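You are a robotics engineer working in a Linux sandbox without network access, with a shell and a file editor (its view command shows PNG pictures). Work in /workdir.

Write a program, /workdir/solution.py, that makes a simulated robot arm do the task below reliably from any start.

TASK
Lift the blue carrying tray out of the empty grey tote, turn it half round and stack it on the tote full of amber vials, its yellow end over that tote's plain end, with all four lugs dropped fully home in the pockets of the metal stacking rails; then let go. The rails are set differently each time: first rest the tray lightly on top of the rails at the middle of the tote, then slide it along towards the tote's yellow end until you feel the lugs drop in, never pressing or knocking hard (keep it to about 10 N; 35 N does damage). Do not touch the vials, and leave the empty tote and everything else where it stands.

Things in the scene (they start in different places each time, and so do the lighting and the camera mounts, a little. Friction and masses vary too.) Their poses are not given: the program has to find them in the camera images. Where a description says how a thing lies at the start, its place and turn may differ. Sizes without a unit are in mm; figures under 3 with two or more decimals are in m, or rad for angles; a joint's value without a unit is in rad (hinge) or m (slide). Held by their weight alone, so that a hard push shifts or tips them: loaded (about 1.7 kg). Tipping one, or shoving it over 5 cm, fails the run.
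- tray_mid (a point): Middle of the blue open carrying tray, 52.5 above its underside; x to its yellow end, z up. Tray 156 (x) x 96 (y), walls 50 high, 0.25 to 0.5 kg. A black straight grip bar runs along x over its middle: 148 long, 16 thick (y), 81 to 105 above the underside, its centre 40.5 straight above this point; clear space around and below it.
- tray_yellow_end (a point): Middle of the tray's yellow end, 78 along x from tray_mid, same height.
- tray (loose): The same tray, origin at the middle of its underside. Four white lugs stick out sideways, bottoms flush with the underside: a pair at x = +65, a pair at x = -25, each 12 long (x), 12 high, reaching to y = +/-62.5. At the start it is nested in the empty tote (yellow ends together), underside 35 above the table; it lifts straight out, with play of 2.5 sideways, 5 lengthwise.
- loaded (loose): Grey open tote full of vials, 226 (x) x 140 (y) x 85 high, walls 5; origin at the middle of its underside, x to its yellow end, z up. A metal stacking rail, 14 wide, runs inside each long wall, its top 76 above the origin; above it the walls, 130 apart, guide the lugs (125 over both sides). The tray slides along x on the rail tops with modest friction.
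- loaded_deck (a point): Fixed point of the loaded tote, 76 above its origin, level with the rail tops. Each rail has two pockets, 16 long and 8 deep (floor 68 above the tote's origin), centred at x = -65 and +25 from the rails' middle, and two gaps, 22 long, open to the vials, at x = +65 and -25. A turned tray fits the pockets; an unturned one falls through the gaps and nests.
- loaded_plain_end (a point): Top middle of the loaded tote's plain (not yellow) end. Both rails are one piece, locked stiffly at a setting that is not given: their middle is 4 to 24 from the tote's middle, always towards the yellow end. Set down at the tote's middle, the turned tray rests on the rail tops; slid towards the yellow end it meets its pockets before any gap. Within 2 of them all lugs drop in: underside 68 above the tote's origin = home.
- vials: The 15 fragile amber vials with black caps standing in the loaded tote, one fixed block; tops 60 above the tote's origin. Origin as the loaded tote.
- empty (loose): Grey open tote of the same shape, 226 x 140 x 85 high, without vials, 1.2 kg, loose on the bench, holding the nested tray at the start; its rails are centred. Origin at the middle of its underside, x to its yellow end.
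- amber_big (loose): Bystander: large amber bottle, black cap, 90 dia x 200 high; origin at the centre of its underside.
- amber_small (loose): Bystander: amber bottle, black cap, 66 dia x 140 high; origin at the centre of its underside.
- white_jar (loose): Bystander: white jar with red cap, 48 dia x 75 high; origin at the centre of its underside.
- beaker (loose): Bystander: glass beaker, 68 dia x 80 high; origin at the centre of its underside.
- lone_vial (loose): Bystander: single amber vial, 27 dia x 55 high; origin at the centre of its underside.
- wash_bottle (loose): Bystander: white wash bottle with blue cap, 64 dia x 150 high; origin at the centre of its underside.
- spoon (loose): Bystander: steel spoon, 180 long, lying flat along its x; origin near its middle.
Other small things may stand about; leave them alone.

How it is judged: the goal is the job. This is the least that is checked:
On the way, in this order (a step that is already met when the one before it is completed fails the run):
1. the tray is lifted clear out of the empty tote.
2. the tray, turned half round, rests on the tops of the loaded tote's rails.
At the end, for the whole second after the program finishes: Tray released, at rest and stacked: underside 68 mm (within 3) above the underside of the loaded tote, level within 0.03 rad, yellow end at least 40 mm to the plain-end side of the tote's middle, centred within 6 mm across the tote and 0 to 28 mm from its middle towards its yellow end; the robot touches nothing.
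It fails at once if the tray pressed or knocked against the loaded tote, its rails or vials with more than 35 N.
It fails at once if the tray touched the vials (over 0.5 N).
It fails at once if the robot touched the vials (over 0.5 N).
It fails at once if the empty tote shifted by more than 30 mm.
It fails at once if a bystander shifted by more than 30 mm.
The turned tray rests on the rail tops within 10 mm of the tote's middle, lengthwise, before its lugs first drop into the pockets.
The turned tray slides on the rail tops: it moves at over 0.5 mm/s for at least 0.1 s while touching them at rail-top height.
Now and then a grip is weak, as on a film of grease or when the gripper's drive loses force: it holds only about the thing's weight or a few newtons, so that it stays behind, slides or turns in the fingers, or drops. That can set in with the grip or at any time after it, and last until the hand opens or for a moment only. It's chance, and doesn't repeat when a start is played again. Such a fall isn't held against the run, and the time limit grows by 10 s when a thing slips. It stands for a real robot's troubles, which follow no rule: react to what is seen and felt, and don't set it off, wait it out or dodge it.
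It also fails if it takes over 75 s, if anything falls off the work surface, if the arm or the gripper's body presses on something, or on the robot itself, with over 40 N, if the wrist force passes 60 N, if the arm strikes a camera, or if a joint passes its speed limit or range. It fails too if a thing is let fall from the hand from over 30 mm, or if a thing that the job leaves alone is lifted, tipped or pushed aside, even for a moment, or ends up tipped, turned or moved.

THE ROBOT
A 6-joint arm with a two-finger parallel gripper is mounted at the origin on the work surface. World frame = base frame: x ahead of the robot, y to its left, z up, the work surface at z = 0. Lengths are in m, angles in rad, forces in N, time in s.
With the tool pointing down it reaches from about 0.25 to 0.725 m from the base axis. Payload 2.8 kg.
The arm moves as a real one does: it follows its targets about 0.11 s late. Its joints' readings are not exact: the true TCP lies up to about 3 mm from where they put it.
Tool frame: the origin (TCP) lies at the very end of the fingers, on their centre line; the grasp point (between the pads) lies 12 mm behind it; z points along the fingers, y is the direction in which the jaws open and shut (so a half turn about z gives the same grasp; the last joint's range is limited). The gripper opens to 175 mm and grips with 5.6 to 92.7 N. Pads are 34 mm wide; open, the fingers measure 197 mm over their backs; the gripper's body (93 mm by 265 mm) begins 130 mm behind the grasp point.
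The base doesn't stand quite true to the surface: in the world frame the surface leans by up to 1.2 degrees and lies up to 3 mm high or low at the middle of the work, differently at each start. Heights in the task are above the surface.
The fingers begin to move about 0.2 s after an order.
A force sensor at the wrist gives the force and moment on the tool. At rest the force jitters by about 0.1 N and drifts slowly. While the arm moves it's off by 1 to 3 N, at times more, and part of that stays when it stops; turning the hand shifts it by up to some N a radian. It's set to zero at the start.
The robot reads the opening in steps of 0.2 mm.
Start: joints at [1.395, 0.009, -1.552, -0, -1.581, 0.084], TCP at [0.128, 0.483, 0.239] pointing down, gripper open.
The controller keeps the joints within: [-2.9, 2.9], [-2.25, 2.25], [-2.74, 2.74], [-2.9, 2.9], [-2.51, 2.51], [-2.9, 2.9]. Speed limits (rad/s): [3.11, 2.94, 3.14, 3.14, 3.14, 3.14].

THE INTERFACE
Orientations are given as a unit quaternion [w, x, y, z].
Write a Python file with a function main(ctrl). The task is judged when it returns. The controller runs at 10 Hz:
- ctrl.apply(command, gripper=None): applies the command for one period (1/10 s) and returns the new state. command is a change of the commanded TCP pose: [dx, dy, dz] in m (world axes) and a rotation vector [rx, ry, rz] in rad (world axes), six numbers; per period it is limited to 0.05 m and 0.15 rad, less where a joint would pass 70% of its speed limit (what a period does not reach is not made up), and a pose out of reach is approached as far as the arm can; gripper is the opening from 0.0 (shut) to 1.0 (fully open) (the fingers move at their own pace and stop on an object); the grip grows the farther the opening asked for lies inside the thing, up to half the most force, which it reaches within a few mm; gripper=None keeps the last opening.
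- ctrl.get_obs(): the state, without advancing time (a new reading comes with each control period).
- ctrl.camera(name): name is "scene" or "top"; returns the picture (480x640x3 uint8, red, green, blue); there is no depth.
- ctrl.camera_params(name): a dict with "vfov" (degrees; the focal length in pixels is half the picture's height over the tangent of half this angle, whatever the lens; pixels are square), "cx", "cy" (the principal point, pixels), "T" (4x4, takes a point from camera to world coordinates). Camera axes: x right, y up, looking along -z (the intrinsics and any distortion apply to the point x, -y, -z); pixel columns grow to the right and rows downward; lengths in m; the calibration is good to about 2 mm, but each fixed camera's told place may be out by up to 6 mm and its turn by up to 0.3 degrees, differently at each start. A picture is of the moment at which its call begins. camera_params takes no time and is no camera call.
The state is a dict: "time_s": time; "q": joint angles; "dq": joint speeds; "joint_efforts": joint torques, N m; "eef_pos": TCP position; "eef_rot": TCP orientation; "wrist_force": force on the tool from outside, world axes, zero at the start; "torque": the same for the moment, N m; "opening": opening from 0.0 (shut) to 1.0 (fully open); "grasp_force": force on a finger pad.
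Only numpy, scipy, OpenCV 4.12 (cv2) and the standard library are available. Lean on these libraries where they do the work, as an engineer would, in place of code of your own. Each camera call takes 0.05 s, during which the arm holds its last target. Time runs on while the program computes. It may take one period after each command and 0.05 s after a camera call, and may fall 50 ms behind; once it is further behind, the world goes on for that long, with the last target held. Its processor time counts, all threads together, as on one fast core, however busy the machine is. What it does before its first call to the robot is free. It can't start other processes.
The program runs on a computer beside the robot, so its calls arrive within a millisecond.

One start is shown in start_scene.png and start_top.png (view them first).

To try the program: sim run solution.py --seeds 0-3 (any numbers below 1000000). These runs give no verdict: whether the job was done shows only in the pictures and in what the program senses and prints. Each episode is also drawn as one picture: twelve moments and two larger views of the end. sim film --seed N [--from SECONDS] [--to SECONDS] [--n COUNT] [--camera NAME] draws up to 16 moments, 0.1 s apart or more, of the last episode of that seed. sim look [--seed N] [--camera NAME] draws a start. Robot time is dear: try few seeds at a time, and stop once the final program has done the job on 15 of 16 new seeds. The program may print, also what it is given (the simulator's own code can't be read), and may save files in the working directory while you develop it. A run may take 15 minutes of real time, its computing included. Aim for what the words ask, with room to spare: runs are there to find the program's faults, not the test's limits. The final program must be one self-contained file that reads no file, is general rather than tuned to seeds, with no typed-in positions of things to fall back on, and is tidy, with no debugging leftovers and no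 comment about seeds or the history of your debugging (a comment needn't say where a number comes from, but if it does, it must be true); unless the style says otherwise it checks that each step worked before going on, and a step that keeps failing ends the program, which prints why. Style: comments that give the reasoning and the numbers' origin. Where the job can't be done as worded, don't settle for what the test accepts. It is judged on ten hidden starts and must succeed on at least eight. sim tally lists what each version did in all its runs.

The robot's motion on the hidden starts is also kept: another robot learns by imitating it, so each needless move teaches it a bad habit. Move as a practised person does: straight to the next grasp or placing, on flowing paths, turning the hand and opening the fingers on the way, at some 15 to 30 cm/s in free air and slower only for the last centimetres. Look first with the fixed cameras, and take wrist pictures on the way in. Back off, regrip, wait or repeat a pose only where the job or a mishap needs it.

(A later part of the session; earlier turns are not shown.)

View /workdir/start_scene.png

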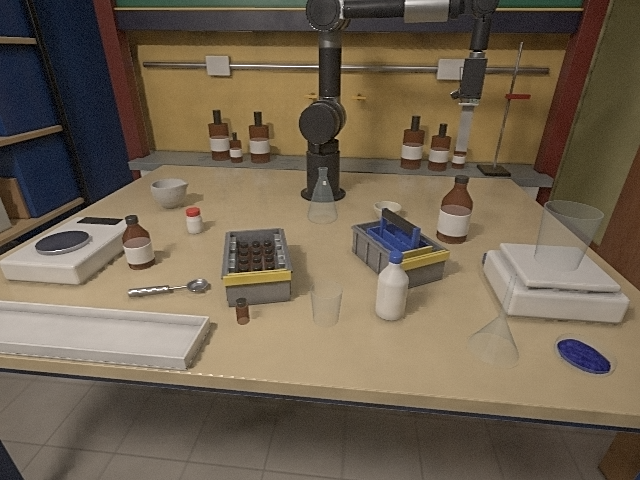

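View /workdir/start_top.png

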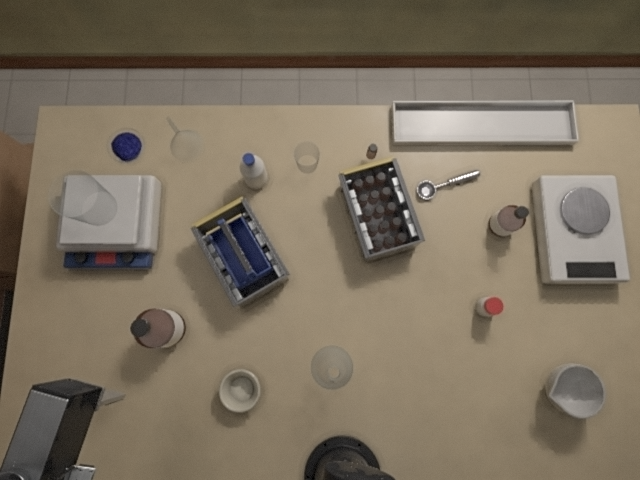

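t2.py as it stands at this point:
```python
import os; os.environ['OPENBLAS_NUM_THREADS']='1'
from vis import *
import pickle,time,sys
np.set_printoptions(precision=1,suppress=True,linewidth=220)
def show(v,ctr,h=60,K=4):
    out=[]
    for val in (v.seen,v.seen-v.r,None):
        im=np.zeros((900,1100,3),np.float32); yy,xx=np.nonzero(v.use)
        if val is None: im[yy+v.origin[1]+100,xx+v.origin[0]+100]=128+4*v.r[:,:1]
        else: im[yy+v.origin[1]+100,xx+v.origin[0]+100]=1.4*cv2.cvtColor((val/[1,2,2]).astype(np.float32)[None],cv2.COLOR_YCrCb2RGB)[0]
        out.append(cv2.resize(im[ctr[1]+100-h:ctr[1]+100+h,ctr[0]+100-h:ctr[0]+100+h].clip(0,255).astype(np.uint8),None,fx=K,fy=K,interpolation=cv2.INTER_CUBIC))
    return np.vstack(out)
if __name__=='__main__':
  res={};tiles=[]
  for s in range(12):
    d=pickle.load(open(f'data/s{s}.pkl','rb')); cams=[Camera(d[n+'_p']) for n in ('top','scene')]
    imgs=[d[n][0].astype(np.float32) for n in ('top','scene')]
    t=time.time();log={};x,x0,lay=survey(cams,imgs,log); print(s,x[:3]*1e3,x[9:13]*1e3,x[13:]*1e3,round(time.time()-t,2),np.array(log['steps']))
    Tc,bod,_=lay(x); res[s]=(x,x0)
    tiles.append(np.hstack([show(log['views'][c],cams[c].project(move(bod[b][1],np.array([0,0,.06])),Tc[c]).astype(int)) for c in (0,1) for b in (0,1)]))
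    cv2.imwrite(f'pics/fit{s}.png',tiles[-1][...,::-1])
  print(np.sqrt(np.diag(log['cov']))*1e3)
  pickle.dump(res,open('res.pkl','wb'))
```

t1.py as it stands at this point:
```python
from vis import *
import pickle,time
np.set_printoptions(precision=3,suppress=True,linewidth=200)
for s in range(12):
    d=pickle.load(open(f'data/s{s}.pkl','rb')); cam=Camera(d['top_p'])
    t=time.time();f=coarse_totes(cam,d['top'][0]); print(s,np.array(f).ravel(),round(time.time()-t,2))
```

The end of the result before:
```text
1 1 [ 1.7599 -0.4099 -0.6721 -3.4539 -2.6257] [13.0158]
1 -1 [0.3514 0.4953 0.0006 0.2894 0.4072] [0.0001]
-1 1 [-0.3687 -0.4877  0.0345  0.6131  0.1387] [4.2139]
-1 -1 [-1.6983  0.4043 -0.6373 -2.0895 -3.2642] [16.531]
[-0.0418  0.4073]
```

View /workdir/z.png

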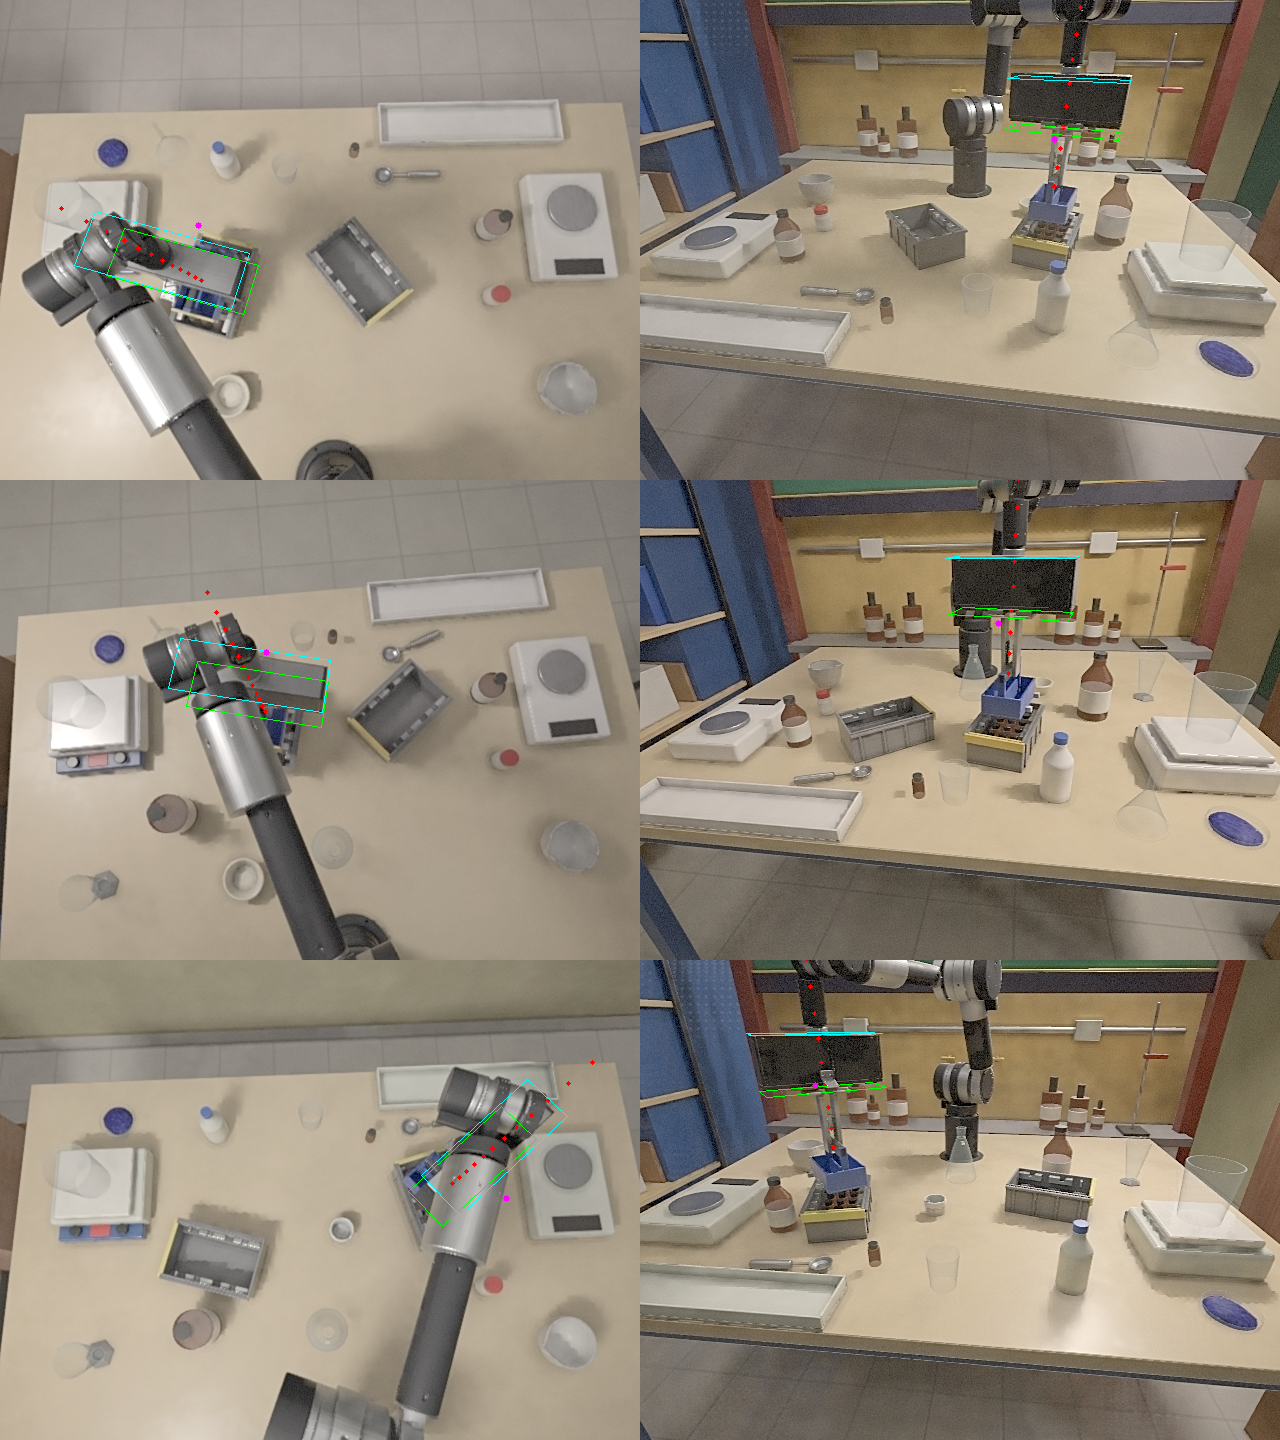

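```bash
cd /workdir; cat > solution.py <<'E'
"""Lift the blue tray out of the empty tote and stack it, turned, on the loaded tote.

1. Both fixed cameras find the totes: box models are rendered and moved until they
   match the pictures, which also gives the bench's lean and the cameras' mutual error.
2. The hand takes the grip bar, centring itself by feel so as not to push the tote.
3. The cameras are only good to some 6 mm and the lugs have 2.5 mm of play, so the held
   tray is measured once more just above the loaded tote, where the error is common to both.
4. The rest is touch: down onto the rails, along them at about 5 N, down into the pockets.
If the tray slips from the fingers it is found again and the job goes on from there.

Poses are 4x4 matrices. Box tables are in mm, everything else is in m, rad, N and s.
"""
import cv2
import numpy as np
from scipy import ndimage, sparse
from scipy.optimize import differential_evolution
from scipy.sparse.linalg import splu
from scipy.spatial.transform import Rotation

cv2.setNumThreads(1)  # the time of all threads is charged, so more of them gain nothing
MM = 1e-3
PERIOD = 0.1


class Mishap(Exception):
    """A step went wrong in a way that a fresh grasp may cure."""


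class GiveUp(Exception):
    """The job cannot be carried on safely."""


# ---------------------------------------------------------------- geometry

def pose(xyz=(0, 0, 0), rotvec=(0, 0, 0)):
    T = np.eye(4)
    T[:3, :3] = cv2.Rodrigues(np.array(rotvec, float))[0]
    T[:3, 3] = xyz
    return T


def twist(T):
    """Inverse of pose(): translation and rotation vector as six numbers."""
    return np.r_[T[:3, 3], Rotation.from_matrix(T[:3, :3]).as_rotvec()]


def between(A, B):
    """Pose B in the frame of A."""
    return np.linalg.inv(A) @ B


def move(T, points):
    return points @ T[:3, :3].T + T[:3, 3]


def shifted(T, xyz):
    return pose(xyz) @ T


def yaw_of(T):
    return np.arctan2(T[1, 0], T[0, 0])


def wrap(angle):
    return (angle + np.pi) % (2 * np.pi) - np.pi


def boxes(single, paired=()):
    """A shape from rows (x0, x1, y0, y1, z0, z1) in mm; paired rows are mirrored in y."""
    mirrored = [(x0, x1, -y1, -y0, z0, z1) for x0, x1, y0, y1, z0, z1 in paired]
    return np.array([*single, *paired, *mirrored], float).reshape(-1, 3, 2) * MM


def corners(shape):
    return shape[:, np.arange(3), np.array(list(np.ndindex(2, 2, 2)))]


# Main sizes are the task's. Lips, ribs, yellow bands, posts, divider, the tray's wall
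# thickness and the rails' ends and depth were measured in the camera pictures.
TOTE_ENDS = [(-113, -108, -65, 65, 0, 85), (108, 113, -65, 65, 0, 85),
             (108, 117, -71, 71, 63, 85.3)]
TOTE_SIDES = [(-113, 113, 65, 70, 0, 85), (-113, 113, 70, 76, 81, 85),
              *[(x - 2.5, x + 2.5, 70, 73, 0, 81) for x in (-90, -30, 30, 90)]]
CENTRED_RAIL = [(x0, x1, 51, 65, 62, top) for x0, x1, top in (
    (-104, -73, 76), (-73, -57, 68), (-57, -36, 76), (-14, 17, 76), (17, 33, 68),
    (33, 54, 76), (76, 81, 76))]
EMPTY = boxes(TOTE_ENDS + [(-108, 108, -65, 65, 0, 5)], TOTE_SIDES + CENTRED_RAIL)
# The loaded tote's rail setting is unknown, so its rails are drawn as plain strips.
LOADED = boxes(TOTE_ENDS + [(-108, 108, -65, 65, 0, 38)],
               TOTE_SIDES + [(-108, 108, 51, 65, 62, 76)])
TRAY_BLUE = boxes([(-78, -74, -44, 44, 0, 50), (74, 78, -44, 44, 0, 50), (-78, 78, -44, 44, 0, 3),
                   (-74, -66, -9, 9, 45, 105.3), (66, 74, -9, 9, 45, 105.3),
                   (-74, 74, -2, 2, 0, 45)], [(-78, 78, 44, 48, 0, 50)])
TRAY = np.vstack([TRAY_BLUE, boxes([(-74, 74, -8, 8, 81, 105), (73.9, 80.5, -48.5, 48.5, 30, 50.3)],
                                   [(59, 71, 48, 62.5, 0, 12), (-31, -19, 48, 62.5, 0, 12)])])
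TRAY_BODY = boxes([(-78, 78, -48, 48, 0, 50)])
NEST_Z, HOME_Z, RAIL_Z, RIM_Z = 35 * MM, 68 * MM, 76 * MM, 85 * MM
BAR = 16 * MM

# Outlines of the robot, only to mask what it hides. Link lengths were fitted to its joint
# readings, thicknesses read from pictures. HAND: fingers, body, bracket, wrist (tool frame).
HAND = boxes([(-18, 18, -32, 32, -142, 0), (-40, 40, -135, 135, -265, -135),
              (-100, -40, -30, 30, -180, -115), (-40, 40, -40, 40, -410, -265)])
FOREARM = boxes([(-45, 45, -52, 52, 0, 540)])
SHOULDER_Z, UPPER_ARM, WRIST_OFFSET = 0.289, 0.351, 0.042


# ---------------------------------------------------------------- pictures

class Camera:
    """Pinhole model; straight edges stay straight in both cameras."""

    def __init__(self, params):
        self.T = np.array(params["T"], float)
        self.f = 240 / np.tan(np.radians(params["vfov"]) / 2)
        self.centre = np.array([params["cx"], params["cy"]])

    def project(self, points, T=None):
        T = self.T if T is None else T
        p = (points - T[:3, 3]) @ T[:3, :3]
        return self.centre + self.f * p[..., :2] * [1, -1] / -p[..., 2:]


# Plan-view grid over the part of the bench that the arm can reach.
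CELL = 6 * MM
GRID_X, GRID_Y = np.meshgrid(np.arange(0.15, 0.9, CELL), np.arange(-0.6, 0.6, CELL), indexing="ij")


class Picture:
    """One image, with its colours measured against the bench to cancel the lighting."""

    def __init__(self, camera, rgb):
        self.camera = camera
        rgb = rgb.astype(np.float32)
        bench = np.median(self.plan(rgb, 0).reshape(-1, 3), axis=0)
        log = cv2.log((rgb + 4) / (bench + 4))
        self.light = cv2.transform(log, np.float32([[1, 1, 1]]) / 3)
        # Warmth ignores shadows: bench 0, grey about -0.2, yellow above 0.15, blue below -0.5.
        self.warm = cv2.transform(log, np.float32([[0.5, 0.5, -1]]))
        self.blue = self.warm < -0.5
        # Luma and doubled chroma, scaled to a fixed bench brightness, for the model fit.
        self.ycc = cv2.cvtColor(rgb, cv2.COLOR_RGB2YCrCb) * np.float32(
            np.array([1, 2, 2]) * 130 / bench.mean())

    def plan(self, channel, z):
        """The channel resampled onto the grid at height z."""
        uv = self.camera.project(np.dstack([GRID_X, GRID_Y, np.full_like(GRID_X, z)]))
        return cv2.remap(channel, uv.astype(np.float32), None, cv2.INTER_LINEAR,
                         borderMode=cv2.BORDER_REPLICATE)

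    def sample(self, channel, points):
        return ndimage.map_coordinates(channel, self.camera.project(points).T[::-1], order=1)


def tote_template(yaw):
    """Plan-view filters for a tote: grey inside but not around it, and a yellow end."""
    a, b = np.mgrid[-26:27, -26:27] * CELL / MM
    x, y = a * np.cos(yaw) + b * np.sin(yaw), b * np.cos(yaw) - a * np.sin(yaw)

    def patch(x0, x1, half_width):
        inside = np.minimum(np.minimum(x - x0, x1 - x), half_width - abs(y))
        return np.clip(inside * MM / CELL + 0.5, 0, 1).astype(np.float32)

    whole, band = patch(-113, 108, 76), patch(108, 120, 70)
    rim, around = whole - patch(-101, 108, 64), patch(-125, 122, 88) - whole
    return whole / whole.sum() + rim / rim.sum() - 1.5 * around / around.sum(), band / band.sum()


TEMPLATE_YAWS = np.radians(np.arange(0, 360, 5))
TEMPLATES = [tote_template(yaw) for yaw in TEMPLATE_YAWS]


def spot_totes(top):
    """Rough (x, y, yaw) of the loaded and of the empty tote."""
    light, warm = top.plan(top.light, RIM_Z), top.plan(top.warm, RIM_Z)
    grey = np.clip(-warm / 0.15, 0, 1) * np.clip(-light / 0.2, 0, 1)
    yellow = np.clip(warm / 0.15, 0, 1)
    score = np.array([cv2.filter2D(grey, -1, body) + cv2.filter2D(yellow, -1, band)
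                      for body, band in TEMPLATES])
    found = []
    for _ in range(2):
        k, i, j = np.unravel_index(score.argmax(), score.shape)
        if score[k, i, j] < 1.25:  # totes score about 2, other things about 1
            raise GiveUp("cannot see both totes")
        distance = np.hypot(GRID_X - GRID_X[i, j], GRID_Y - GRID_Y[i, j])
        blueness = -warm[distance < 0.04].mean()
        found.append((blueness, (GRID_X[i, j], GRID_Y[i, j], TEMPLATE_YAWS[k])))
        score[:, distance < 0.13] = 0
    return [place for _, place in sorted(found)]


def spot_bottles(pictures, totes):
    """(x, y, height) of the tall bottles: where both cameras show a black or blue cap."""
    clear = np.ones(GRID_X.shape, bool)
    for tote in totes:
        local = move(np.linalg.inv(tote), np.dstack([GRID_X, GRID_Y, 0 * GRID_X]))
        clear &= (abs(local[..., 0]) > 0.125) | (abs(local[..., 1]) > 0.088)
    bottles = []
    for height in (0.145, 0.2):  # the task's bottles are 140, 150 and 200 mm high
        cap = clear.copy()
        for p in pictures:
            cap &= (p.plan(p.warm, height - 0.008) < -0.1) & (p.plan(p.light, height - 0.008) < -0.3)
        labels, count = ndimage.label(ndimage.binary_opening(cap, np.ones((3, 3))))
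        bottles += [(GRID_X[labels == k].mean(), GRID_Y[labels == k].mean(), height)
                    for k in range(1, count + 1)]
    return bottles


# ---------------------------------------------------------------- render and compare

SUB = 3  # rays per pixel, each way


def render(camera, T_cam, bodies, origin, size):
    """Ray-cast (shape, pose) bodies in an image window; returns depth and face number.

    Face number = 100 * (body + 1) + 3 * box + axis of the face's normal; 0 is background.
    """
    w, h = size * SUB
    ray_x = np.float32(((np.arange(w) + 0.5) / SUB - 0.5 + origin[0] - camera.centre[0]) / camera.f)
    ray_y = np.float32(((np.arange(h) + 0.5) / SUB - 0.5 + origin[1] - camera.centre[1]) / -camera.f)
    depth, face = np.full((h, w), 9, np.float32), np.zeros((h, w), np.int32)
    for b, (shape, T) in enumerate(bodies):
        eye = between(T, T_cam).astype(np.float32)
        uv = (camera.project(move(T, corners(shape)), T_cam) - origin + 0.5) * SUB
        lo, hi = (edge.clip(0, (w, h)).astype(int) for edge in (uv.min(1), uv.max(1) + 1))
        for k, box in enumerate(np.float32(shape - eye[:3, 3:])):
            rows, cols = slice(lo[k, 1], hi[k, 1]), slice(lo[k, 0], hi[k, 0])
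            enter, leave = [], np.inf
            for (dx, dy, dz), (low, high) in zip(eye[:3, :3], box):
                with np.errstate(divide="ignore"):
                    rate = 1 / (dx * ray_x[cols] + (dy * ray_y[rows, None] - dz))
                enter.append(np.minimum(low * rate, high * rate))
                leave = np.minimum(leave, np.maximum(low * rate, high * rate))
            t = np.maximum(np.maximum(enter[0], enter[1]), enter[2])
            hit = (t < leave) & (t < depth[rows, cols] - 1e-5)
            t = t[hit]
            depth[rows, cols][hit] = t
            axis = np.where(enter[2][hit] == t, 2, enter[1][hit] == t)
            face[rows, cols][hit] = 100 * (b + 1) + 3 * k + axis
    return depth, face


def blur_matrix(n, sigma):
    return sparse.csr_matrix(
        ndimage.gaussian_filter1d(np.eye(n), sigma, axis=0, mode="nearest", truncate=2.5))


class View:
    """The bodies rendered for one picture, ready to be aligned with it.

    No colours are assumed. Each face gets a free colour in each small image tile, solved by
    least squares, so that shading and shadows are absorbed and only the edges steer the pose.
    """
    MARGIN, TILE = 5, 14  # pixels
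    LENS_BLUR = 0.6       # pixels
    OUTLIER = 10          # grey levels of misfit at which a pixel's weight is halved

    def __init__(self, picture, T_cam, bodies, others, blur):
        self.camera = camera = picture.camera
        self.image = cv2.GaussianBlur(picture.ycc, (0, 0), blur)
        uv = np.vstack([camera.project(move(T, corners(s)), T_cam).reshape(-1, 2) for s, T in bodies])
        origin = (uv.min(0) - self.MARGIN - 3).astype(int)
        w, h = size = (uv.max(0) + self.MARGIN + 4).astype(int) - origin
        depth, face = render(camera, T_cam, bodies + others, origin, size)

        # Use the bodies' pixels and a margin round them, except where something is in front.
        depth, owner = depth[1::SUB, 1::SUB], face[1::SUB, 1::SUB] // 100 - 1
        ours = (owner >= 0) & (owner < len(bodies))
        gap, (i, j) = ndimage.distance_transform_edt(~ours, return_indices=True)
        hidden = ndimage.binary_dilation(~ours & (depth < depth[i, j]), iterations=2)
        v, u = np.nonzero((gap <= self.MARGIN) & ~hidden & ours.any())
        self.owner = owner[i, j][v, u]
        self.face = face[1::SUB, 1::SUB][v, u]
        self.weight = np.ones(len(u))
        self.usable = len(u) > 150
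        if not self.usable:
            return
        self.blue = picture.blue[(v + origin[1]).clip(0, 479), (u + origin[0]).clip(0, 639)]

        # Tie each pixel to a point of its body; an outline moves with its nearer side.
        z = cv2.erode(np.where(ours, depth, 9), np.ones((3, 3)))[i, j][v, u]
        rays = np.c_[(np.c_[u, v] + origin - camera.centre) * [1, -1] / camera.f, -np.ones(len(u))]
        self.points = self.moved([between(T, T_cam) for _, T in bodies], rays * z[:, None])

        # Sparse maps from the patch colours to the blurred rendering and its gradients.
        nv, nu = np.nonzero(gap <= self.MARGIN + 3)
        faces = face.reshape(h, SUB, w, SUB)[nv, :, nu].reshape(len(nv), -1)
        tile = nv // self.TILE * 100 + nu // self.TILE
        patches, column = np.unique(faces * 10000 + tile[:, None], return_inverse=True)
        cover = sparse.csr_matrix(
            (np.full(faces.size, SUB ** -2.0), (np.repeat(nv * w + nu, SUB ** 2), column.ravel())),
            (h * w, len(patches)))
        sigma = np.hypot(blur, self.LENS_BLUR)
        cover = sparse.kron(sparse.eye(h), blur_matrix(w, sigma), "csr") @ cover
        cover = sparse.kron(blur_matrix(h, sigma), sparse.eye(w), "csr") @ cover
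        at = v * w + u
        self.paint = cover[at]
        self.paint_du = (cover[at + 1] - cover[at - 1]) / 2
        self.paint_dv = (cover[at + w] - cover[at - w]) / 2
        # Penalty on a patch's departure from the mean colour of its face.
        _, group = np.unique(patches // 10000, return_inverse=True)
        member = sparse.csr_matrix((np.ones(len(group)), (np.arange(len(group)), group)))
        self.spread = (1.001 * sparse.eye(len(group))
                       - member @ sparse.diags(1 / np.bincount(group)) @ member.T)

    def moved(self, poses, points):
        out = np.empty_like(points)
        for b, T in enumerate(poses):
            out[self.owner == b] = move(T, points[self.owner == b])
        return out

    def normal_equations(self, poses, evenness):
        """Gauss-Newton terms (H, g) for a twist of each body, given its pose in the camera."""
        p = self.moved(poses, self.points)
        uv = self.camera.project(p, np.eye(4))
        seen = np.stack([ndimage.map_coordinates(self.image[..., c], uv.T[::-1], order=1, mode="nearest")
                         for c in range(3)], axis=1)
        weighted = self.paint.T.multiply(self.weight).tocsr()
        solver = splu((weighted @ self.paint + evenness * self.spread).tocsc())
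        colours = solver.solve(weighted @ seen)
        misfit = seen - self.paint @ colours
        self.weight = 1 / (1 + (misfit ** 2).sum(1) / self.OUTLIER ** 2)

        scale = self.camera.f / -p[:, 2:]
        gx, gy = self.paint_du @ colours * scale, self.paint_dv @ colours * -scale
        g = np.stack([gx, gy, (gx * p[:, :1] + gy * p[:, 1:2]) / -p[:, 2:]], axis=-1)
        J = np.concatenate([g, np.cross(p[:, None], g)], axis=-1).reshape(len(p), 18)
        J = (J - self.paint @ solver.solve(weighted @ J)).reshape(-1, 3, 6)  # less what colours explain
        terms = []
        for b in range(len(poses)):
            own = self.owner == b
            JW = (J[own] * self.weight[own, None, None]).reshape(-1, 6).T
            terms.append((JW @ J[own].reshape(-1, 6), JW @ misfit[own].ravel()))
        return terms


# Stages of a fit: (blur in pixels, pull of patches to their face's colour, steps).
COARSE, MEDIUM, FINE = (1.8, 10, 5), (1.0, 1, 4), (0.6, 0.5, 3)
PIXEL_NOISE = 40  # grey levels; far above the sensor's, as neighbouring pixels err together


def fit(pictures, layout, prior, sigma, stages, start=None):
    """Most likely parameters x, where layout(x) = (camera poses, bodies, other things).

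    Also returns how well the first body, the tray, covers the blue pixels (0 to 1).
    """
    def in_cameras(x):
        T_cams, bodies, _ = layout(x)
        return np.array([[between(T_cam, T) for _, T in bodies] for T_cam in T_cams])

    x, stiffness = np.array(prior if start is None else start, float), np.asarray(sigma) ** -2.0
    for blur, evenness, steps in stages:
        T_cams, bodies, others = layout(x)
        views = [View(p, T_cam, bodies, others, blur) for p, T_cam in zip(pictures, T_cams)]
        # Twist of each body in each camera per unit of each parameter, by finite differences.
        d = np.array([in_cameras(x + e) for e in 1e-5 * np.eye(len(x))]) @ np.linalg.inv(in_cameras(x))
        d = np.moveaxis(d[..., [0, 1, 2, 2, 0, 1], [3, 3, 3, 1, 2, 0]], 0, -1) / (1e-5 * PIXEL_NOISE)
        for _ in range(steps):
            H, g = np.diag(stiffness), stiffness * (x - prior)
            for view, poses, chains in zip(views, in_cameras(x), d):
                if view.usable:
                    for (Hb, gb), chain in zip(view.normal_equations(poses, evenness), chains):
                        H += chain.T @ Hb @ chain
                        g += chain.T @ gb
            x -= 1.3 * np.linalg.solve(H, g)  # plain steps fall short, owing to the tile edges
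    both = either = 0
    for view in filter(lambda view: view.usable, views):
        drawn = (view.face >= 100) & (view.face < 100 + 3 * len(TRAY_BLUE))
        both, either = both + (drawn & view.blue).sum(), either + (drawn | view.blue).sum()
    return x, both / max(either, 1)


class Scene:
    """Where the totes and the tray are, in the frame on which the two cameras agree."""
    GOOD_COVER = 0.6

    def __init__(self, ctrl):
        self.ctrl = ctrl
        self.cameras = {name: Camera(ctrl.camera_params(name)) for name in ("top", "scene")}
        pictures = self.shoot()

        def layout(x):
            bench = pose((0.5, 0, x[0]), (x[1], x[2], 0)) @ pose((-0.5, 0, 0))
            loaded = bench @ pose((x[3], x[4], 0), (0, 0, x[5]))
            empty = bench @ pose((x[6], x[7], 0), (0, 0, x[8]))
            tray = empty @ pose((x[9], x[10], NEST_Z), (0, 0, x[11]))
            T_cams = [p.camera.T @ pose(e[:3], e[3:]) for p, e in zip(pictures, x[12:].reshape(2, 6))]
            return T_cams, [(TRAY, tray), (LOADED, loaded), (EMPTY, empty)], []

        # Spreads are about half the task's bounds on bench, nesting play and camera mounts.
        sigma = np.r_[0.002, 0.01, 0.01, [0.05, 0.05, 0.3] * 2, 0.002, 0.001, 0.005,
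                      ([0.003] * 3 + [0.002] * 3) * 2]
        prior = np.r_[np.zeros(3), *spot_totes(pictures[0]), np.zeros(15)]
        x, cover = fit(pictures, layout, prior, sigma, (COARSE, MEDIUM, FINE))
        if cover < self.GOOD_COVER:
            raise GiveUp("cannot see the tray in the empty tote")
        T_cams, ((_, self.nest), (_, self.loaded), (_, self.empty)), _ = layout(x)
        for camera, T in zip(self.cameras.values(), T_cams):
            camera.T = T
        self.totes = [(LOADED, self.loaded), (EMPTY, self.empty)]
        self.bottles = spot_bottles(pictures, (self.loaded, self.empty))

    def shoot(self):
        images = [self.ctrl.camera(name) for name in self.cameras]
        return [Picture(camera, rgb) for camera, rgb in zip(self.cameras.values(), images)]

    def fit_tray(self, pictures, arm, tray_at, sigma, stages, start=None):
        T_cams, others = [p.camera.T for p in pictures], self.totes + arm.outline()
        return fit(pictures, lambda x: (T_cams, [(TRAY, tray_at(x))], others),
                   np.zeros(len(sigma)), sigma, stages, start)

    def search(self, pictures, arm, tray_at, bounds):
        """Parameters at which the tray's outline takes in the most blue and the least else."""
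        def outline(picture, shape, T):
            uv = picture.camera.project(move(T, corners(shape))).reshape(-1, 2)
            return cv2.convexHull(np.rint(uv).astype(np.int32))

        gains = []
        for p in pictures:
            gain = np.full(p.blue.shape, -0.6, np.float32)
            for shape, T in self.totes + arm.outline():  # may hide the tray, so count for little
                for box in shape:
                    cv2.fillConvexPoly(gain, outline(p, box[None], T), -0.15)
            gains.append(np.where(p.blue, np.float32(1), gain))

        def cost(x):
            T, total = tray_at(x), 0
            for p, gain in zip(pictures, gains):
                hull = outline(p, TRAY_BODY, T)
                left, top, w, h = cv2.boundingRect(hull)
                window = gain[max(top, 0):max(top + h, 0), max(left, 0):max(left + w, 0)]
                if window.shape == (h, w):
                    mask = cv2.fillConvexPoly(np.zeros((h, w), np.uint8), hull - (left, top), 1)
                    total += (window * mask).sum()
            return -total

        return differential_evolution(cost, bounds, popsize=10, maxiter=45, tol=0.005,
                                      polish=False, rng=0).x

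    def held_tray(self, arm, grip):
        """Pose of the tray in the hand, which took it with the given grip."""
        pictures = self.shoot()
        hand = arm.hand
        pivot = pose((0, 0, GRIP_Z + 0.02))  # middle of the pads' contact with the bar
        expected = hand @ np.linalg.inv(grip) @ pivot

        def tray_at(x):
            return expected @ pose(x[:3], x[3:]) @ np.linalg.inv(pivot)

        # Between flat pads the tray can only slide (x, z) and pitch; y is the cameras' error.
        loose = (0.015, 0.004, 0.015, 0.003, 0.2, 0.004)
        x, cover = self.fit_tray(pictures, arm, tray_at, loose, (COARSE, MEDIUM))
        if cover < self.GOOD_COVER or np.linalg.norm(x[:3]) > 0.012 or abs(x[4]) > 0.08:
            def slid(s):
                return np.array([s[0], 0, s[1], 0, s[2], 0])
            s = self.search(pictures, arm, lambda s: tray_at(slid(s)),
                            [(-0.05, 0.05), (-0.035, 0.01), (-0.7, 0.7)])
            x, cover = self.fit_tray(pictures, arm, tray_at, loose, (COARSE, MEDIUM), slid(s))
        # If it has not slid, the arm knows its height better than the slanting camera does.
        firm = abs(x[2]) < 0.004 and abs(x[0]) < 0.01 and abs(x[4]) < 0.04
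        sigma = (0.004, 0.004, 0.0015, 0.003, 0.015, 0.004) if firm else loose
        x, cover = self.fit_tray(pictures, arm, tray_at, sigma, (FINE,), x)
        if cover < self.GOOD_COVER:
            raise Mishap("cannot make out the tray in the hand")
        return tray_at(x)

    def tray_near(self, arm, guess, pictures=None, sigma=(0.004,) * 3 + (0.02,) * 3):
        """The tray's pose if it is seen near the guess, else None."""
        def tray_at(x):
            return guess @ pose(x[:3], x[3:])

        x, cover = self.fit_tray(pictures or self.shoot(), arm, tray_at, sigma, (COARSE, MEDIUM, FINE))
        return tray_at(x) if cover > self.GOOD_COVER and np.all(abs(x) < 2.5 * np.array(sigma)) else None

    def lost_tray(self, arm):
        """Find the tray anywhere on the bench; the arm must be out of the way."""
        top, _ = pictures = self.shoot()
        blue = cv2.blur(top.plan(top.blue.astype(np.float32), 0.06), (19, 19))  # about a tray's area
        at = np.unravel_index(blue.argmax(), blue.shape)

        def tray_at(x):
            return pose(x[:3], (0, 0, x[5])) @ pose(rotvec=(x[3], x[4], 0)) @ pose((0, 0, -0.025))

        x = self.search(pictures, arm, tray_at,
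                        [(GRID_X[at] - 0.05, GRID_X[at] + 0.05), (GRID_Y[at] - 0.05, GRID_Y[at] + 0.05),
                         (0.015, 0.135), (-0.8, 0.8), (-0.8, 0.8), (-1.8, 1.8)])
        # The outline is the same both ways round; the warmer end is the yellow one.
        ways = [tray_at(x), tray_at(x) @ pose(rotvec=(0, 0, np.pi))]
        end = np.array(np.meshgrid(np.arange(74, 90, 3), (-35, -25, 25, 35), (40, 50))).reshape(3, -1).T * MM
        ways.sort(key=lambda T: -sum(np.percentile(p.sample(p.warm, move(T, end)), 80) for p in pictures))
        tray = self.tray_near(arm, ways[0], pictures, (0.012,) * 3 + (0.12,) * 3)
        if tray is None:
            raise GiveUp("cannot find the tray standing upright")
        return tray

    def is_home(self, tray):
        """The task's end conditions; the height may be off by up to half the pockets' depth."""
        T = between(self.loaded, tray)
        return (abs(T[2, 3] - HOME_Z) < 0.004 and abs(T[1, 3]) < 0.006 and 0 < T[0, 3] < 0.028
                and T[0, 0] < -0.99 and np.hypot(*T[:2, 2]) < 0.04)


# ---------------------------------------------------------------- arm

FULL_OPENING = 175 * MM
SPEED, CLIMB_SPEED = 0.28, 0.2
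TURN_RATE, WRIST_RATE = 1.3, 1.7  # under the controller's caps of 1.5 (tool) and 2.2 (last joint)
RAMP = 0.5                        # time to reach full speed
WRIST_RANGE = 2.85                # of the last joint's 2.9


def progress(t, duration):
    """Share of a stroke done at time t: steady speed between two smooth ramps."""
    ramp = min(RAMP, duration / 2)

    def run_up(t):
        s = np.clip(t / ramp, 0, 1)
        return ramp * (s - np.sin(np.pi * s) / np.pi) / 2 + np.maximum(t - ramp, 0)

    return (run_up(t) - run_up(t - duration + ramp)) / (duration - ramp)


def stroke_time(cruise):
    """Duration of a stroke that would take `cruise` seconds at full speed."""
    return cruise + RAMP if cruise > RAMP else max(2 * np.sqrt(cruise * RAMP), PERIOD)


def base_angle(hand):
    """First joint's angle for a hand that points down."""
    x, y = hand[:2, 3]
    return np.arctan2(y, x) + np.arcsin(WRIST_OFFSET / np.hypot(x, y))


def wrist_angle(hand):
    """Last joint's angle for a hand that points down."""
    return wrap(base_angle(hand) - yaw_of(hand))


def plan_path(start, goal, height, rise_first, sink_last):
    """Hand poses, one per period: up to `height`, across while turning, and down.

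    The three strokes overlap into one arc, but the hand goes straight up for the first
    `rise_first` and straight down for the last `sink_last`.
    """
    rise, sink = height - start[2, 3], height - goal[2, 3]
    across = np.r_[goal[:2, 3] - start[:2, 3], 0]
    spin = wrist_angle(goal) - wrist_angle(start)
    turn = base_angle(goal) - base_angle(start) - spin  # the way round that the last joint allows
    lean = twist(between(pose(rotvec=(0, 0, turn)) @ start, goal))[3:]
    t_rise, t_sink = stroke_time(rise / CLIMB_SPEED), stroke_time(sink / CLIMB_SPEED)
    t_across = stroke_time(max(np.linalg.norm(across) / SPEED, abs(spin) / WRIST_RATE,
                               np.hypot(turn, np.linalg.norm(lean)) / TURN_RATE))
    t = np.arange(0, 3, 0.01)
    across_at = t[np.argmax(rise * progress(t, t_rise) >= min(rise_first, rise) - 1e-6)]
    # Sinking starts no sooner than the last ramp, which covers under 7 cm.
    lead = min(t[np.argmax(sink * progress(t, t_sink) >= sink - sink_last - 1e-6)], 0.9 * RAMP)
    sink_at = max(across_at + t_across - lead, t_rise)
    path = []
    for t in np.arange(PERIOD, max(sink_at + t_sink, across_at + t_across) + PERIOD, PERIOD):
        s = progress(t - across_at, t_across)
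        T = pose(rotvec=(0, 0, s * turn)) @ start @ pose(rotvec=s * lean)
        T[:3, 3] = start[:3, 3] + s * across
        T[2, 3] += rise * progress(t, t_rise) - sink * progress(t - sink_at, t_sink)
        path.append(T)
    return path


def straight_path(start, goal, duration):
    lean = twist(between(start, goal))[3:]
    steps = int(np.ceil(duration / PERIOD))
    return [shifted(start @ pose(rotvec=s * lean), s * (goal[:3, 3] - start[:3, 3]))
            for s in progress(np.arange(1, steps + 1), steps) ] if False else [
        shifted(start @ pose(rotvec=s * lean), s * (goal[:3, 3] - start[:3, 3]))
        for s in progress(PERIOD * np.arange(1, steps + 1), PERIOD * steps)]


class Arm:
    """Sends absolute hand poses through the relative interface and keeps the readings."""

    def __init__(self, ctrl):
        self.ctrl = ctrl
        self.state = ctrl.get_obs()
        self.target = self.hand
        self.holding = False
        self.recent = [self.reading()]
        self.tare()

    @property
    def hand(self):
        T = pose(self.state["eef_pos"])
        T[:3, :3] = Rotation.from_quat(self.state["eef_rot"], scalar_first=True).as_matrix()
        return T

    @property
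    def opening(self):
        return self.state["opening"] * FULL_OPENING

    def reading(self):
        return np.r_[self.state["wrist_force"], self.state["torque"]]

    def tare(self):
        """The sensor's offset changes by newtons with the pose, so zero it close to each contact."""
        self.zero = np.mean(self.recent[-3:], axis=0)

    def felt(self, frame):
        """Force and moment since the last tare, along the axes of `frame`."""
        return (self.recent[-1] - self.zero).reshape(2, 3) @ frame[:3, :3]

    def jolt(self):
        """Change of force within the last 0.3 s; the offset drifts much more slowly."""
        return np.linalg.norm(self.recent[-1][:3] - self.recent[0][:3])

    def step(self, target=None, opening=None):
        target = self.target if target is None else target
        turn = Rotation.from_matrix(target[:3, :3] @ self.target[:3, :3].T).as_rotvec()
        self.state = self.ctrl.apply(np.r_[target[:3, 3] - self.target[:3, 3], turn],
                                     None if opening is None else opening / FULL_OPENING)
        self.target = target
        self.recent = self.recent[-3:] + [self.reading()]
        if self.holding and self.opening < BAR / 2:
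            raise Mishap("the tray slipped out of the fingers")

    def nudge(self, frame, xyz, opening=None):
        self.step(shifted(self.target, frame[:3, :3] @ xyz), opening)

    def follow(self, path, opening=None):
        """Move through free air; on a bump, go back to where the hand was before it."""
        for target in path:
            self.step(target, opening)
            if self.jolt() > 12:
                self.step(self.hand)
                raise Mishap("bumped into something")

    def wait(self, periods):
        for _ in range(periods):
            self.step()

    def outline(self):
        q = self.state["q"]
        elbow = (pose((0, 0, SHOULDER_Z), (0, 0, q[0])) @ pose(rotvec=(0, q[1], 0))
                 @ pose((0, 0, UPPER_ARM), (0, -q[2], 0)))
        return [(HAND, self.hand), (FOREARM, elbow)]


# ---------------------------------------------------------------- the job

GRIP_Z = 72 * MM        # fingertips 9 mm below the bar, so that the pads cover all its height
JAWS_CLEAR = 38 * MM    # 11 mm beside the bar, more than cameras and arm err together
FIRM_GRIP = 25          # a sound grip gives 46 N
TRAVEL_Z = 0.238        # fingertips pass over the tallest bottle, 200 mm, on a leaning bench
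CARRY_Z = 0.13          # tray's underside; clears the rims even if it slides to the fingertips
HOVER_Z = 0.11
START_X = -2.5 * MM     # the tote's middle, erring away from the pockets (2 mm on at the nearest)
END_X = 29 * MM         # past the farthest pockets (24), short of the nearest gaps (39)
PRESS = 5               # on the rails: about the tray's weight, half of what the task allows
TOUCH = 1.8             # clear of the sensor's noise in slow motion
CREEP = 0.6 * MM        # per period; arm and tray give about 10 N/mm, so a touch stays near 10 N
SLIDE = 0.7 * MM        # per period; the arm's lag then ends mid-way in the pockets' 4 mm window
SENSOR_HEIGHT = 0.275   # force sensor above the fingertips, from moments felt in contact


def give_way(force):
    """Sideways step that relieves a lug rubbing on a wall."""
    return np.clip((force - np.clip(force, -1.5, 1.5)) * 0.08 * MM, -0.4 * MM, 0.4 * MM)


class Job:
    def __init__(self, ctrl):
        self.scene = Scene(ctrl)
        self.arm = Arm(ctrl)
        self.tray = self.scene.nest  # where the tray last stood
        self.grip = None             # the hand in the tray's frame

    def choose_grip(self, goal):
        """Of the two ways to hold the bar, the quicker one within the last joint's range."""
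        options = []
        for flip in (0, np.pi):
            grip = pose((0, 0, GRIP_Z), (0, 0, flip)) @ pose(rotvec=(np.pi, 0, 0))
            take, put = wrist_angle(self.tray @ grip), wrist_angle(goal @ grip)
            if max(abs(take), abs(put)) < WRIST_RANGE:
                options.append((abs(take - self.arm.state["q"][5]) / 2 + abs(put - take), grip))
        return min(options, key=lambda option: option[0])[1] if options else None

    def reach(self):
        arm, goal = self.arm, self.tray @ self.grip
        if self.tray[2, 2] < np.cos(0.7) or not 0.24 < np.hypot(*goal[:2, 3]) < 0.74:
            raise GiveUp("the tray lies where the hand cannot take it")
        far = np.linalg.norm(goal[:2, 3] - arm.target[:2, 3]) > 0.04
        # The fingertips are lined up before they come within 15 mm of the bar's top.
        above = goal[2, 3] + 0.048
        height = max(TRAVEL_Z if far else 0, above, arm.target[2, 3])
        path = plan_path(arm.target, goal, height, height - arm.target[2, 3] - 0.01, 0.048)
        # A tilted tray is entered along its own upright.
        slant = np.r_[self.tray[:2, 2] / self.tray[2, 2], 0]
        arm.follow([shifted(T, slant * min(T[2, 3] - goal[2, 3], 0.048) * min(k / 5, 1))
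                    for k, T in enumerate(path, 1)], JAWS_CLEAR)
        arm.wait(1)
        error = twist(between(goal, arm.hand))
        if np.linalg.norm(error[:3]) > 0.006 or np.linalg.norm(error[3:]) > 0.03:
            arm.target = arm.hand
            raise Mishap("the hand did not get to the grip bar")

    def close(self):
        """Shut the jaws, moving over when one touches first so that the tote is not dragged."""
        arm = self.arm
        width, centred = JAWS_CLEAR, False
        for k in range(25):
            if k < 3:  # the fingers have not started yet, and the arm comes to rest
                arm.tare()
            width -= 3 * MM
            side = arm.felt(self.tray)[0, 1]
            shift = 0
            if not centred and abs(side) > 0.7 and arm.opening > BAR + 2 * MM:
                shift, centred = np.sign(side) * (arm.opening - BAR) / 2, True
            arm.nudge(self.tray, (0, shift, 0), width if width > BAR - 5 * MM else 0)
            if arm.state["grasp_force"] > FIRM_GRIP and abs(arm.opening - BAR) < 3 * MM:
                arm.holding = True
                return
            if width < -5 * MM:
                break
        raise Mishap("no firm grip on the bar")

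    def carry(self, goal):
        """Lift the tray clear and bring it, turning on the way, to hover over `goal`."""
        arm, scene = self.arm, self.scene
        hover = shifted(goal, (0, 0, HOVER_Z - RAIL_Z)) @ self.grip
        ground = max(scene.loaded[2, 3], scene.empty[2, 3])
        start_z = arm.target[2, 3]

        def arc(top, clear):
            height = max(ground + top + GRIP_Z, start_z + 0.02, hover[2, 3])
            return plan_path(arm.target, hover, height, ground + clear + GRIP_Z - start_z, 0)

        path = arc(CARRY_Z, RIM_Z + 0.012)
        for x, y, height in sorted(scene.bottles, key=lambda bottle: bottle[2]):
            # Bottles are at most 45 mm in radius; the tray reaches 81 by 63 from its middle.
            gaps = [np.linalg.norm(np.maximum(abs(between(T, pose((x, y, 0)))[:2, 3]) - (0.081, 0.063), 0))
                    for T in path]
            if min(gaps) < 0.052:
                top = height + 0.03
                path = plan_path(arm.target, hover, ground + top + GRIP_Z, ground + top + GRIP_Z - start_z - 0.02,
                                 ground + top + GRIP_Z - hover[2, 3] - 0.02)
        arm.follow(path)
        arm.wait(2)

    def line_up(self, goal, height):
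        """Measure the held tray and bring it down to `height` straight above `goal`."""
        arm = self.arm
        tray = self.scene.held_tray(arm, self.grip)
        self.grip = between(tray, arm.hand)
        above = goal @ pose((0, 0, height)) @ self.grip
        arm.follow(straight_path(arm.target, above, max(0.6, 3 * np.linalg.norm(twist(between(arm.target, above))[3:]))))

    def place_in(self, frame):
        return between(frame, self.arm.hand @ np.linalg.inv(self.grip))[:3, 3]

    def lower(self, frame, floor):
        """Creep down until the tray is carried from below; returns its height in `frame`."""
        arm = self.arm
        while True:
            force = arm.felt(frame)[0]
            if force[2] > TOUCH:
                return self.place_in(frame)[2]
            if self.place_in(frame)[2] < floor:
                raise Mishap("found nothing under the tray")
            arm.nudge(frame, (*give_way(force[:2]), -CREEP))

    def glide(self, direction, distance):
        """Slide the resting tray along the loaded tote's x or y; True once it drops."""
        arm, tote = self.arm, self.scene.loaded
        direction = np.array(direction, float)
        start = self.place_in(tote)
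        level = start[2]
        for _ in range(int(distance / SLIDE) * 2 + 20):
            force, place = arm.felt(tote)[0], self.place_in(tote)
            carried = force[2] > TOUCH
            if carried and abs(place[2] - level) < 0.5 * MM:
                level = place[2]  # follow the slight slope of the support
            if place[2] < level - 1.5 * MM:
                return True
            resistance = -force @ direction
            if (place - start) @ direction > distance or resistance > 9:
                return False
            # Move on only while lightly carried and unhindered; when support goes, go down.
            step = give_way(force) * (1 - abs(direction))
            step += direction * SLIDE * (carried and force[2] < 2.2 * PRESS and resistance < 4 + force[2] / 3)
            step[2] = np.clip((force[2] - PRESS) * 0.035 * MM, -CREEP, CREEP) if carried else -0.7 * CREEP
            arm.nudge(tote, step)
        return False

    def seat(self):
        arm, tote = self.arm, self.scene.loaded
        arm.wait(1)
        arm.tare()
        z = self.lower(tote, HOME_Z - 3 * MM)
        if z > RIM_Z + 6 * MM:
            raise Mishap("the tray came to rest too high")
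        if z > (RAIL_Z + RIM_Z) / 2:
            # A lug is on top of a wall. The rolling moment tells which: slide off it inwards.
            arm.wait(2)
            force, moment = arm.felt(tote)
            side = np.sign(moment[0] - (SENSOR_HEIGHT + GRIP_Z) * force[1])
            if self.glide((0, -side, 0), 9 * MM):
                z = self.lower(tote, HOME_Z - 3 * MM)
        if z < (HOME_Z + RAIL_Z) / 2 - MM:
            return
        if not self.glide((1, 0, 0), END_X - self.place_in(tote)[0]):
            raise Mishap("the lugs did not drop in")
        drop = z - self.lower(tote, z - (RAIL_Z - HOME_Z) - 3 * MM)
        if drop < RAIL_Z - HOME_Z - 2.5 * MM:
            raise Mishap("the lugs stuck in the pockets")

    def let_go(self):
        """Open the jaws and draw them up clear of the bar."""
        arm = self.arm
        arm.holding = False
        for _ in range(8):
            arm.step(opening=JAWS_CLEAR)
            if arm.opening > JAWS_CLEAR - 5 * MM:
                break
        arm.follow(straight_path(arm.target, arm.target @ pose((0, 0, -0.055)), 0.7))

    def turn_in_two(self):
        """When neither grip leaves the last joint room for the whole turn, lay the tray
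        across the empty tote (it is 26 mm longer than the opening is wide) to change grip."""
        for quarter in (np.pi / 2, -np.pi / 2):
            rest = self.scene.empty @ pose((0, 0, RIM_Z), (0, 0, quarter))
            self.grip = self.choose_grip(rest)
            if self.grip is not None and abs(wrap(yaw_of(rest) - yaw_of(self.tray))) > 0.7:
                break
        else:
            raise GiveUp("the last joint has no room to turn the tray")
        self.reach()
        self.close()
        self.carry(rest)
        self.line_up(rest, 5 * MM)
        self.arm.wait(1)
        self.arm.tare()
        self.lower(rest, -6 * MM)
        self.let_go()
        self.tray = rest

    def attempt(self):
        goal = self.scene.loaded @ pose((START_X, 0, RAIL_Z), (0, 0, np.pi))
        if self.choose_grip(goal) is None:
            self.turn_in_two()
        self.grip = self.choose_grip(goal)
        if self.grip is None:
            raise GiveUp("the last joint has no room to turn the tray")
        self.reach()
        self.close()
        self.carry(goal)
        self.line_up(goal, RIM_Z - RAIL_Z + 4 * MM)
        self.seat()
        self.tray = self.arm.hand @ np.linalg.inv(self.grip)
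        self.let_go()

    def find_tray(self):
        """Look where the tray should be; only if it is not there, clear the view and search."""
        arm = self.arm
        tray = self.scene.tray_near(arm, self.tray)
        if tray is not None:
            return tray
        bearing = np.arctan2(arm.target[1, 3], arm.target[0, 3])
        bearing += 1.0 if bearing > 0 else -1.0
        aside = pose(rotvec=(0, 0, np.clip(bearing, -1.5, 1.5)))
        aside = aside @ pose((0.42, 0, TRAVEL_Z + 0.02), (0, 0, -np.clip(arm.state["q"][5], -2.5, 2.5))) @ pose(rotvec=(np.pi, 0, 0))
        height = max(aside[2, 3], arm.target[2, 3])
        arm.follow(plan_path(arm.target, aside, height, TRAVEL_Z - arm.target[2, 3], 0))
        arm.wait(1)
        return self.scene.lost_tray(arm)

    def run(self):
        for _ in range(4):
            try:
                self.attempt()
            except Mishap as mishap:
                print("mishap:", mishap)
                self.let_go()
            self.tray = self.find_tray()
            if self.scene.is_home(self.tray):
                print("the tray is stacked")
                return
        raise GiveUp("the tray is still not home after four tries")


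def main(ctrl):
    try:
        Job(ctrl).run()
    except (GiveUp, Mishap) as reason:
        print("stopped:", reason)
E
cat > off.py <<'E'
import os; os.environ['OPENBLAS_NUM_THREADS']='1'
import solution as S, numpy as np, pickle, glob, time
from scipy.spatial.transform import Rotation
np.set_printoptions(precision=1,suppress=True,linewidth=200)
class C:
    def __init__(s,par,ims): s.par=dict(zip(('top','scene'),par)); s.ims=ims
    def camera_params(s,n): return s.par[n]
    def camera(s,n): return s.ims[n=='scene']
    def get_obs(s): return s.o
_fit=S.fit; last={}
def fit(*a,**k):
    r=_fit(*a,**k); last['x'],last['c']=r; return r
S.fit=fit
if __name__=='__main__':
  for s in range(12):
    d=pickle.load(open(f'data/s{s}.pkl','rb')); t=time.time()
    sc=S.Scene(C([d['top_p'],d['scene_p']],[d['top'][0],d['scene'][0]])); x=last['x']
    print(s,round(time.time()-t,2),round(last['c'],2),x[:3]*1e3,x[3:6]*1e3,x[9:12]*1e3,(np.array(sc.bottles)*100).round().astype(int).tolist())
  for f in sorted(glob.glob('data/p_*')):
    d=pickle.load(open(f,'rb')); c=C(d['par'],d['imgs']); sc=S.Scene(c); print(f)
    for tag,T,ims in d['pics'][2:]:
        c.ims=ims; c.o=min(d['log'],key=lambda l:abs(l['T']-T).sum()); a=S.Arm(c); t=time.time()
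        G=S.between(sc.nest,d['Y']@d['Gh']); g=d['Gh'].copy(); g[2,3]=G[2,3]
        try: Y=sc.held_tray(a,g)
        except S.Mishap: print('mishap')
        print(' ',tag,round(time.time()-t,2),round(last['c'],2),last['x']*1e3,S.twist(S.between(sc.loaded@S.pose((0,0,.076),(0,0,np.pi)),Y))*1e3)
E
python3 off.py
```

```text
Traceback (most recent call last):
  File "/workdir/off.py", line 17, in <module>
    sc=S.Scene(C([d['top_p'],d['scene_p']],[d['top'][0],d['scene'][0]])); x=last['x']
  File "/workdir/solution.py", line 397, in __init__
    raise GiveUp("cannot see the tray in the empty tote")
solution.GiveUp: cannot see the tray in the empty tote
```

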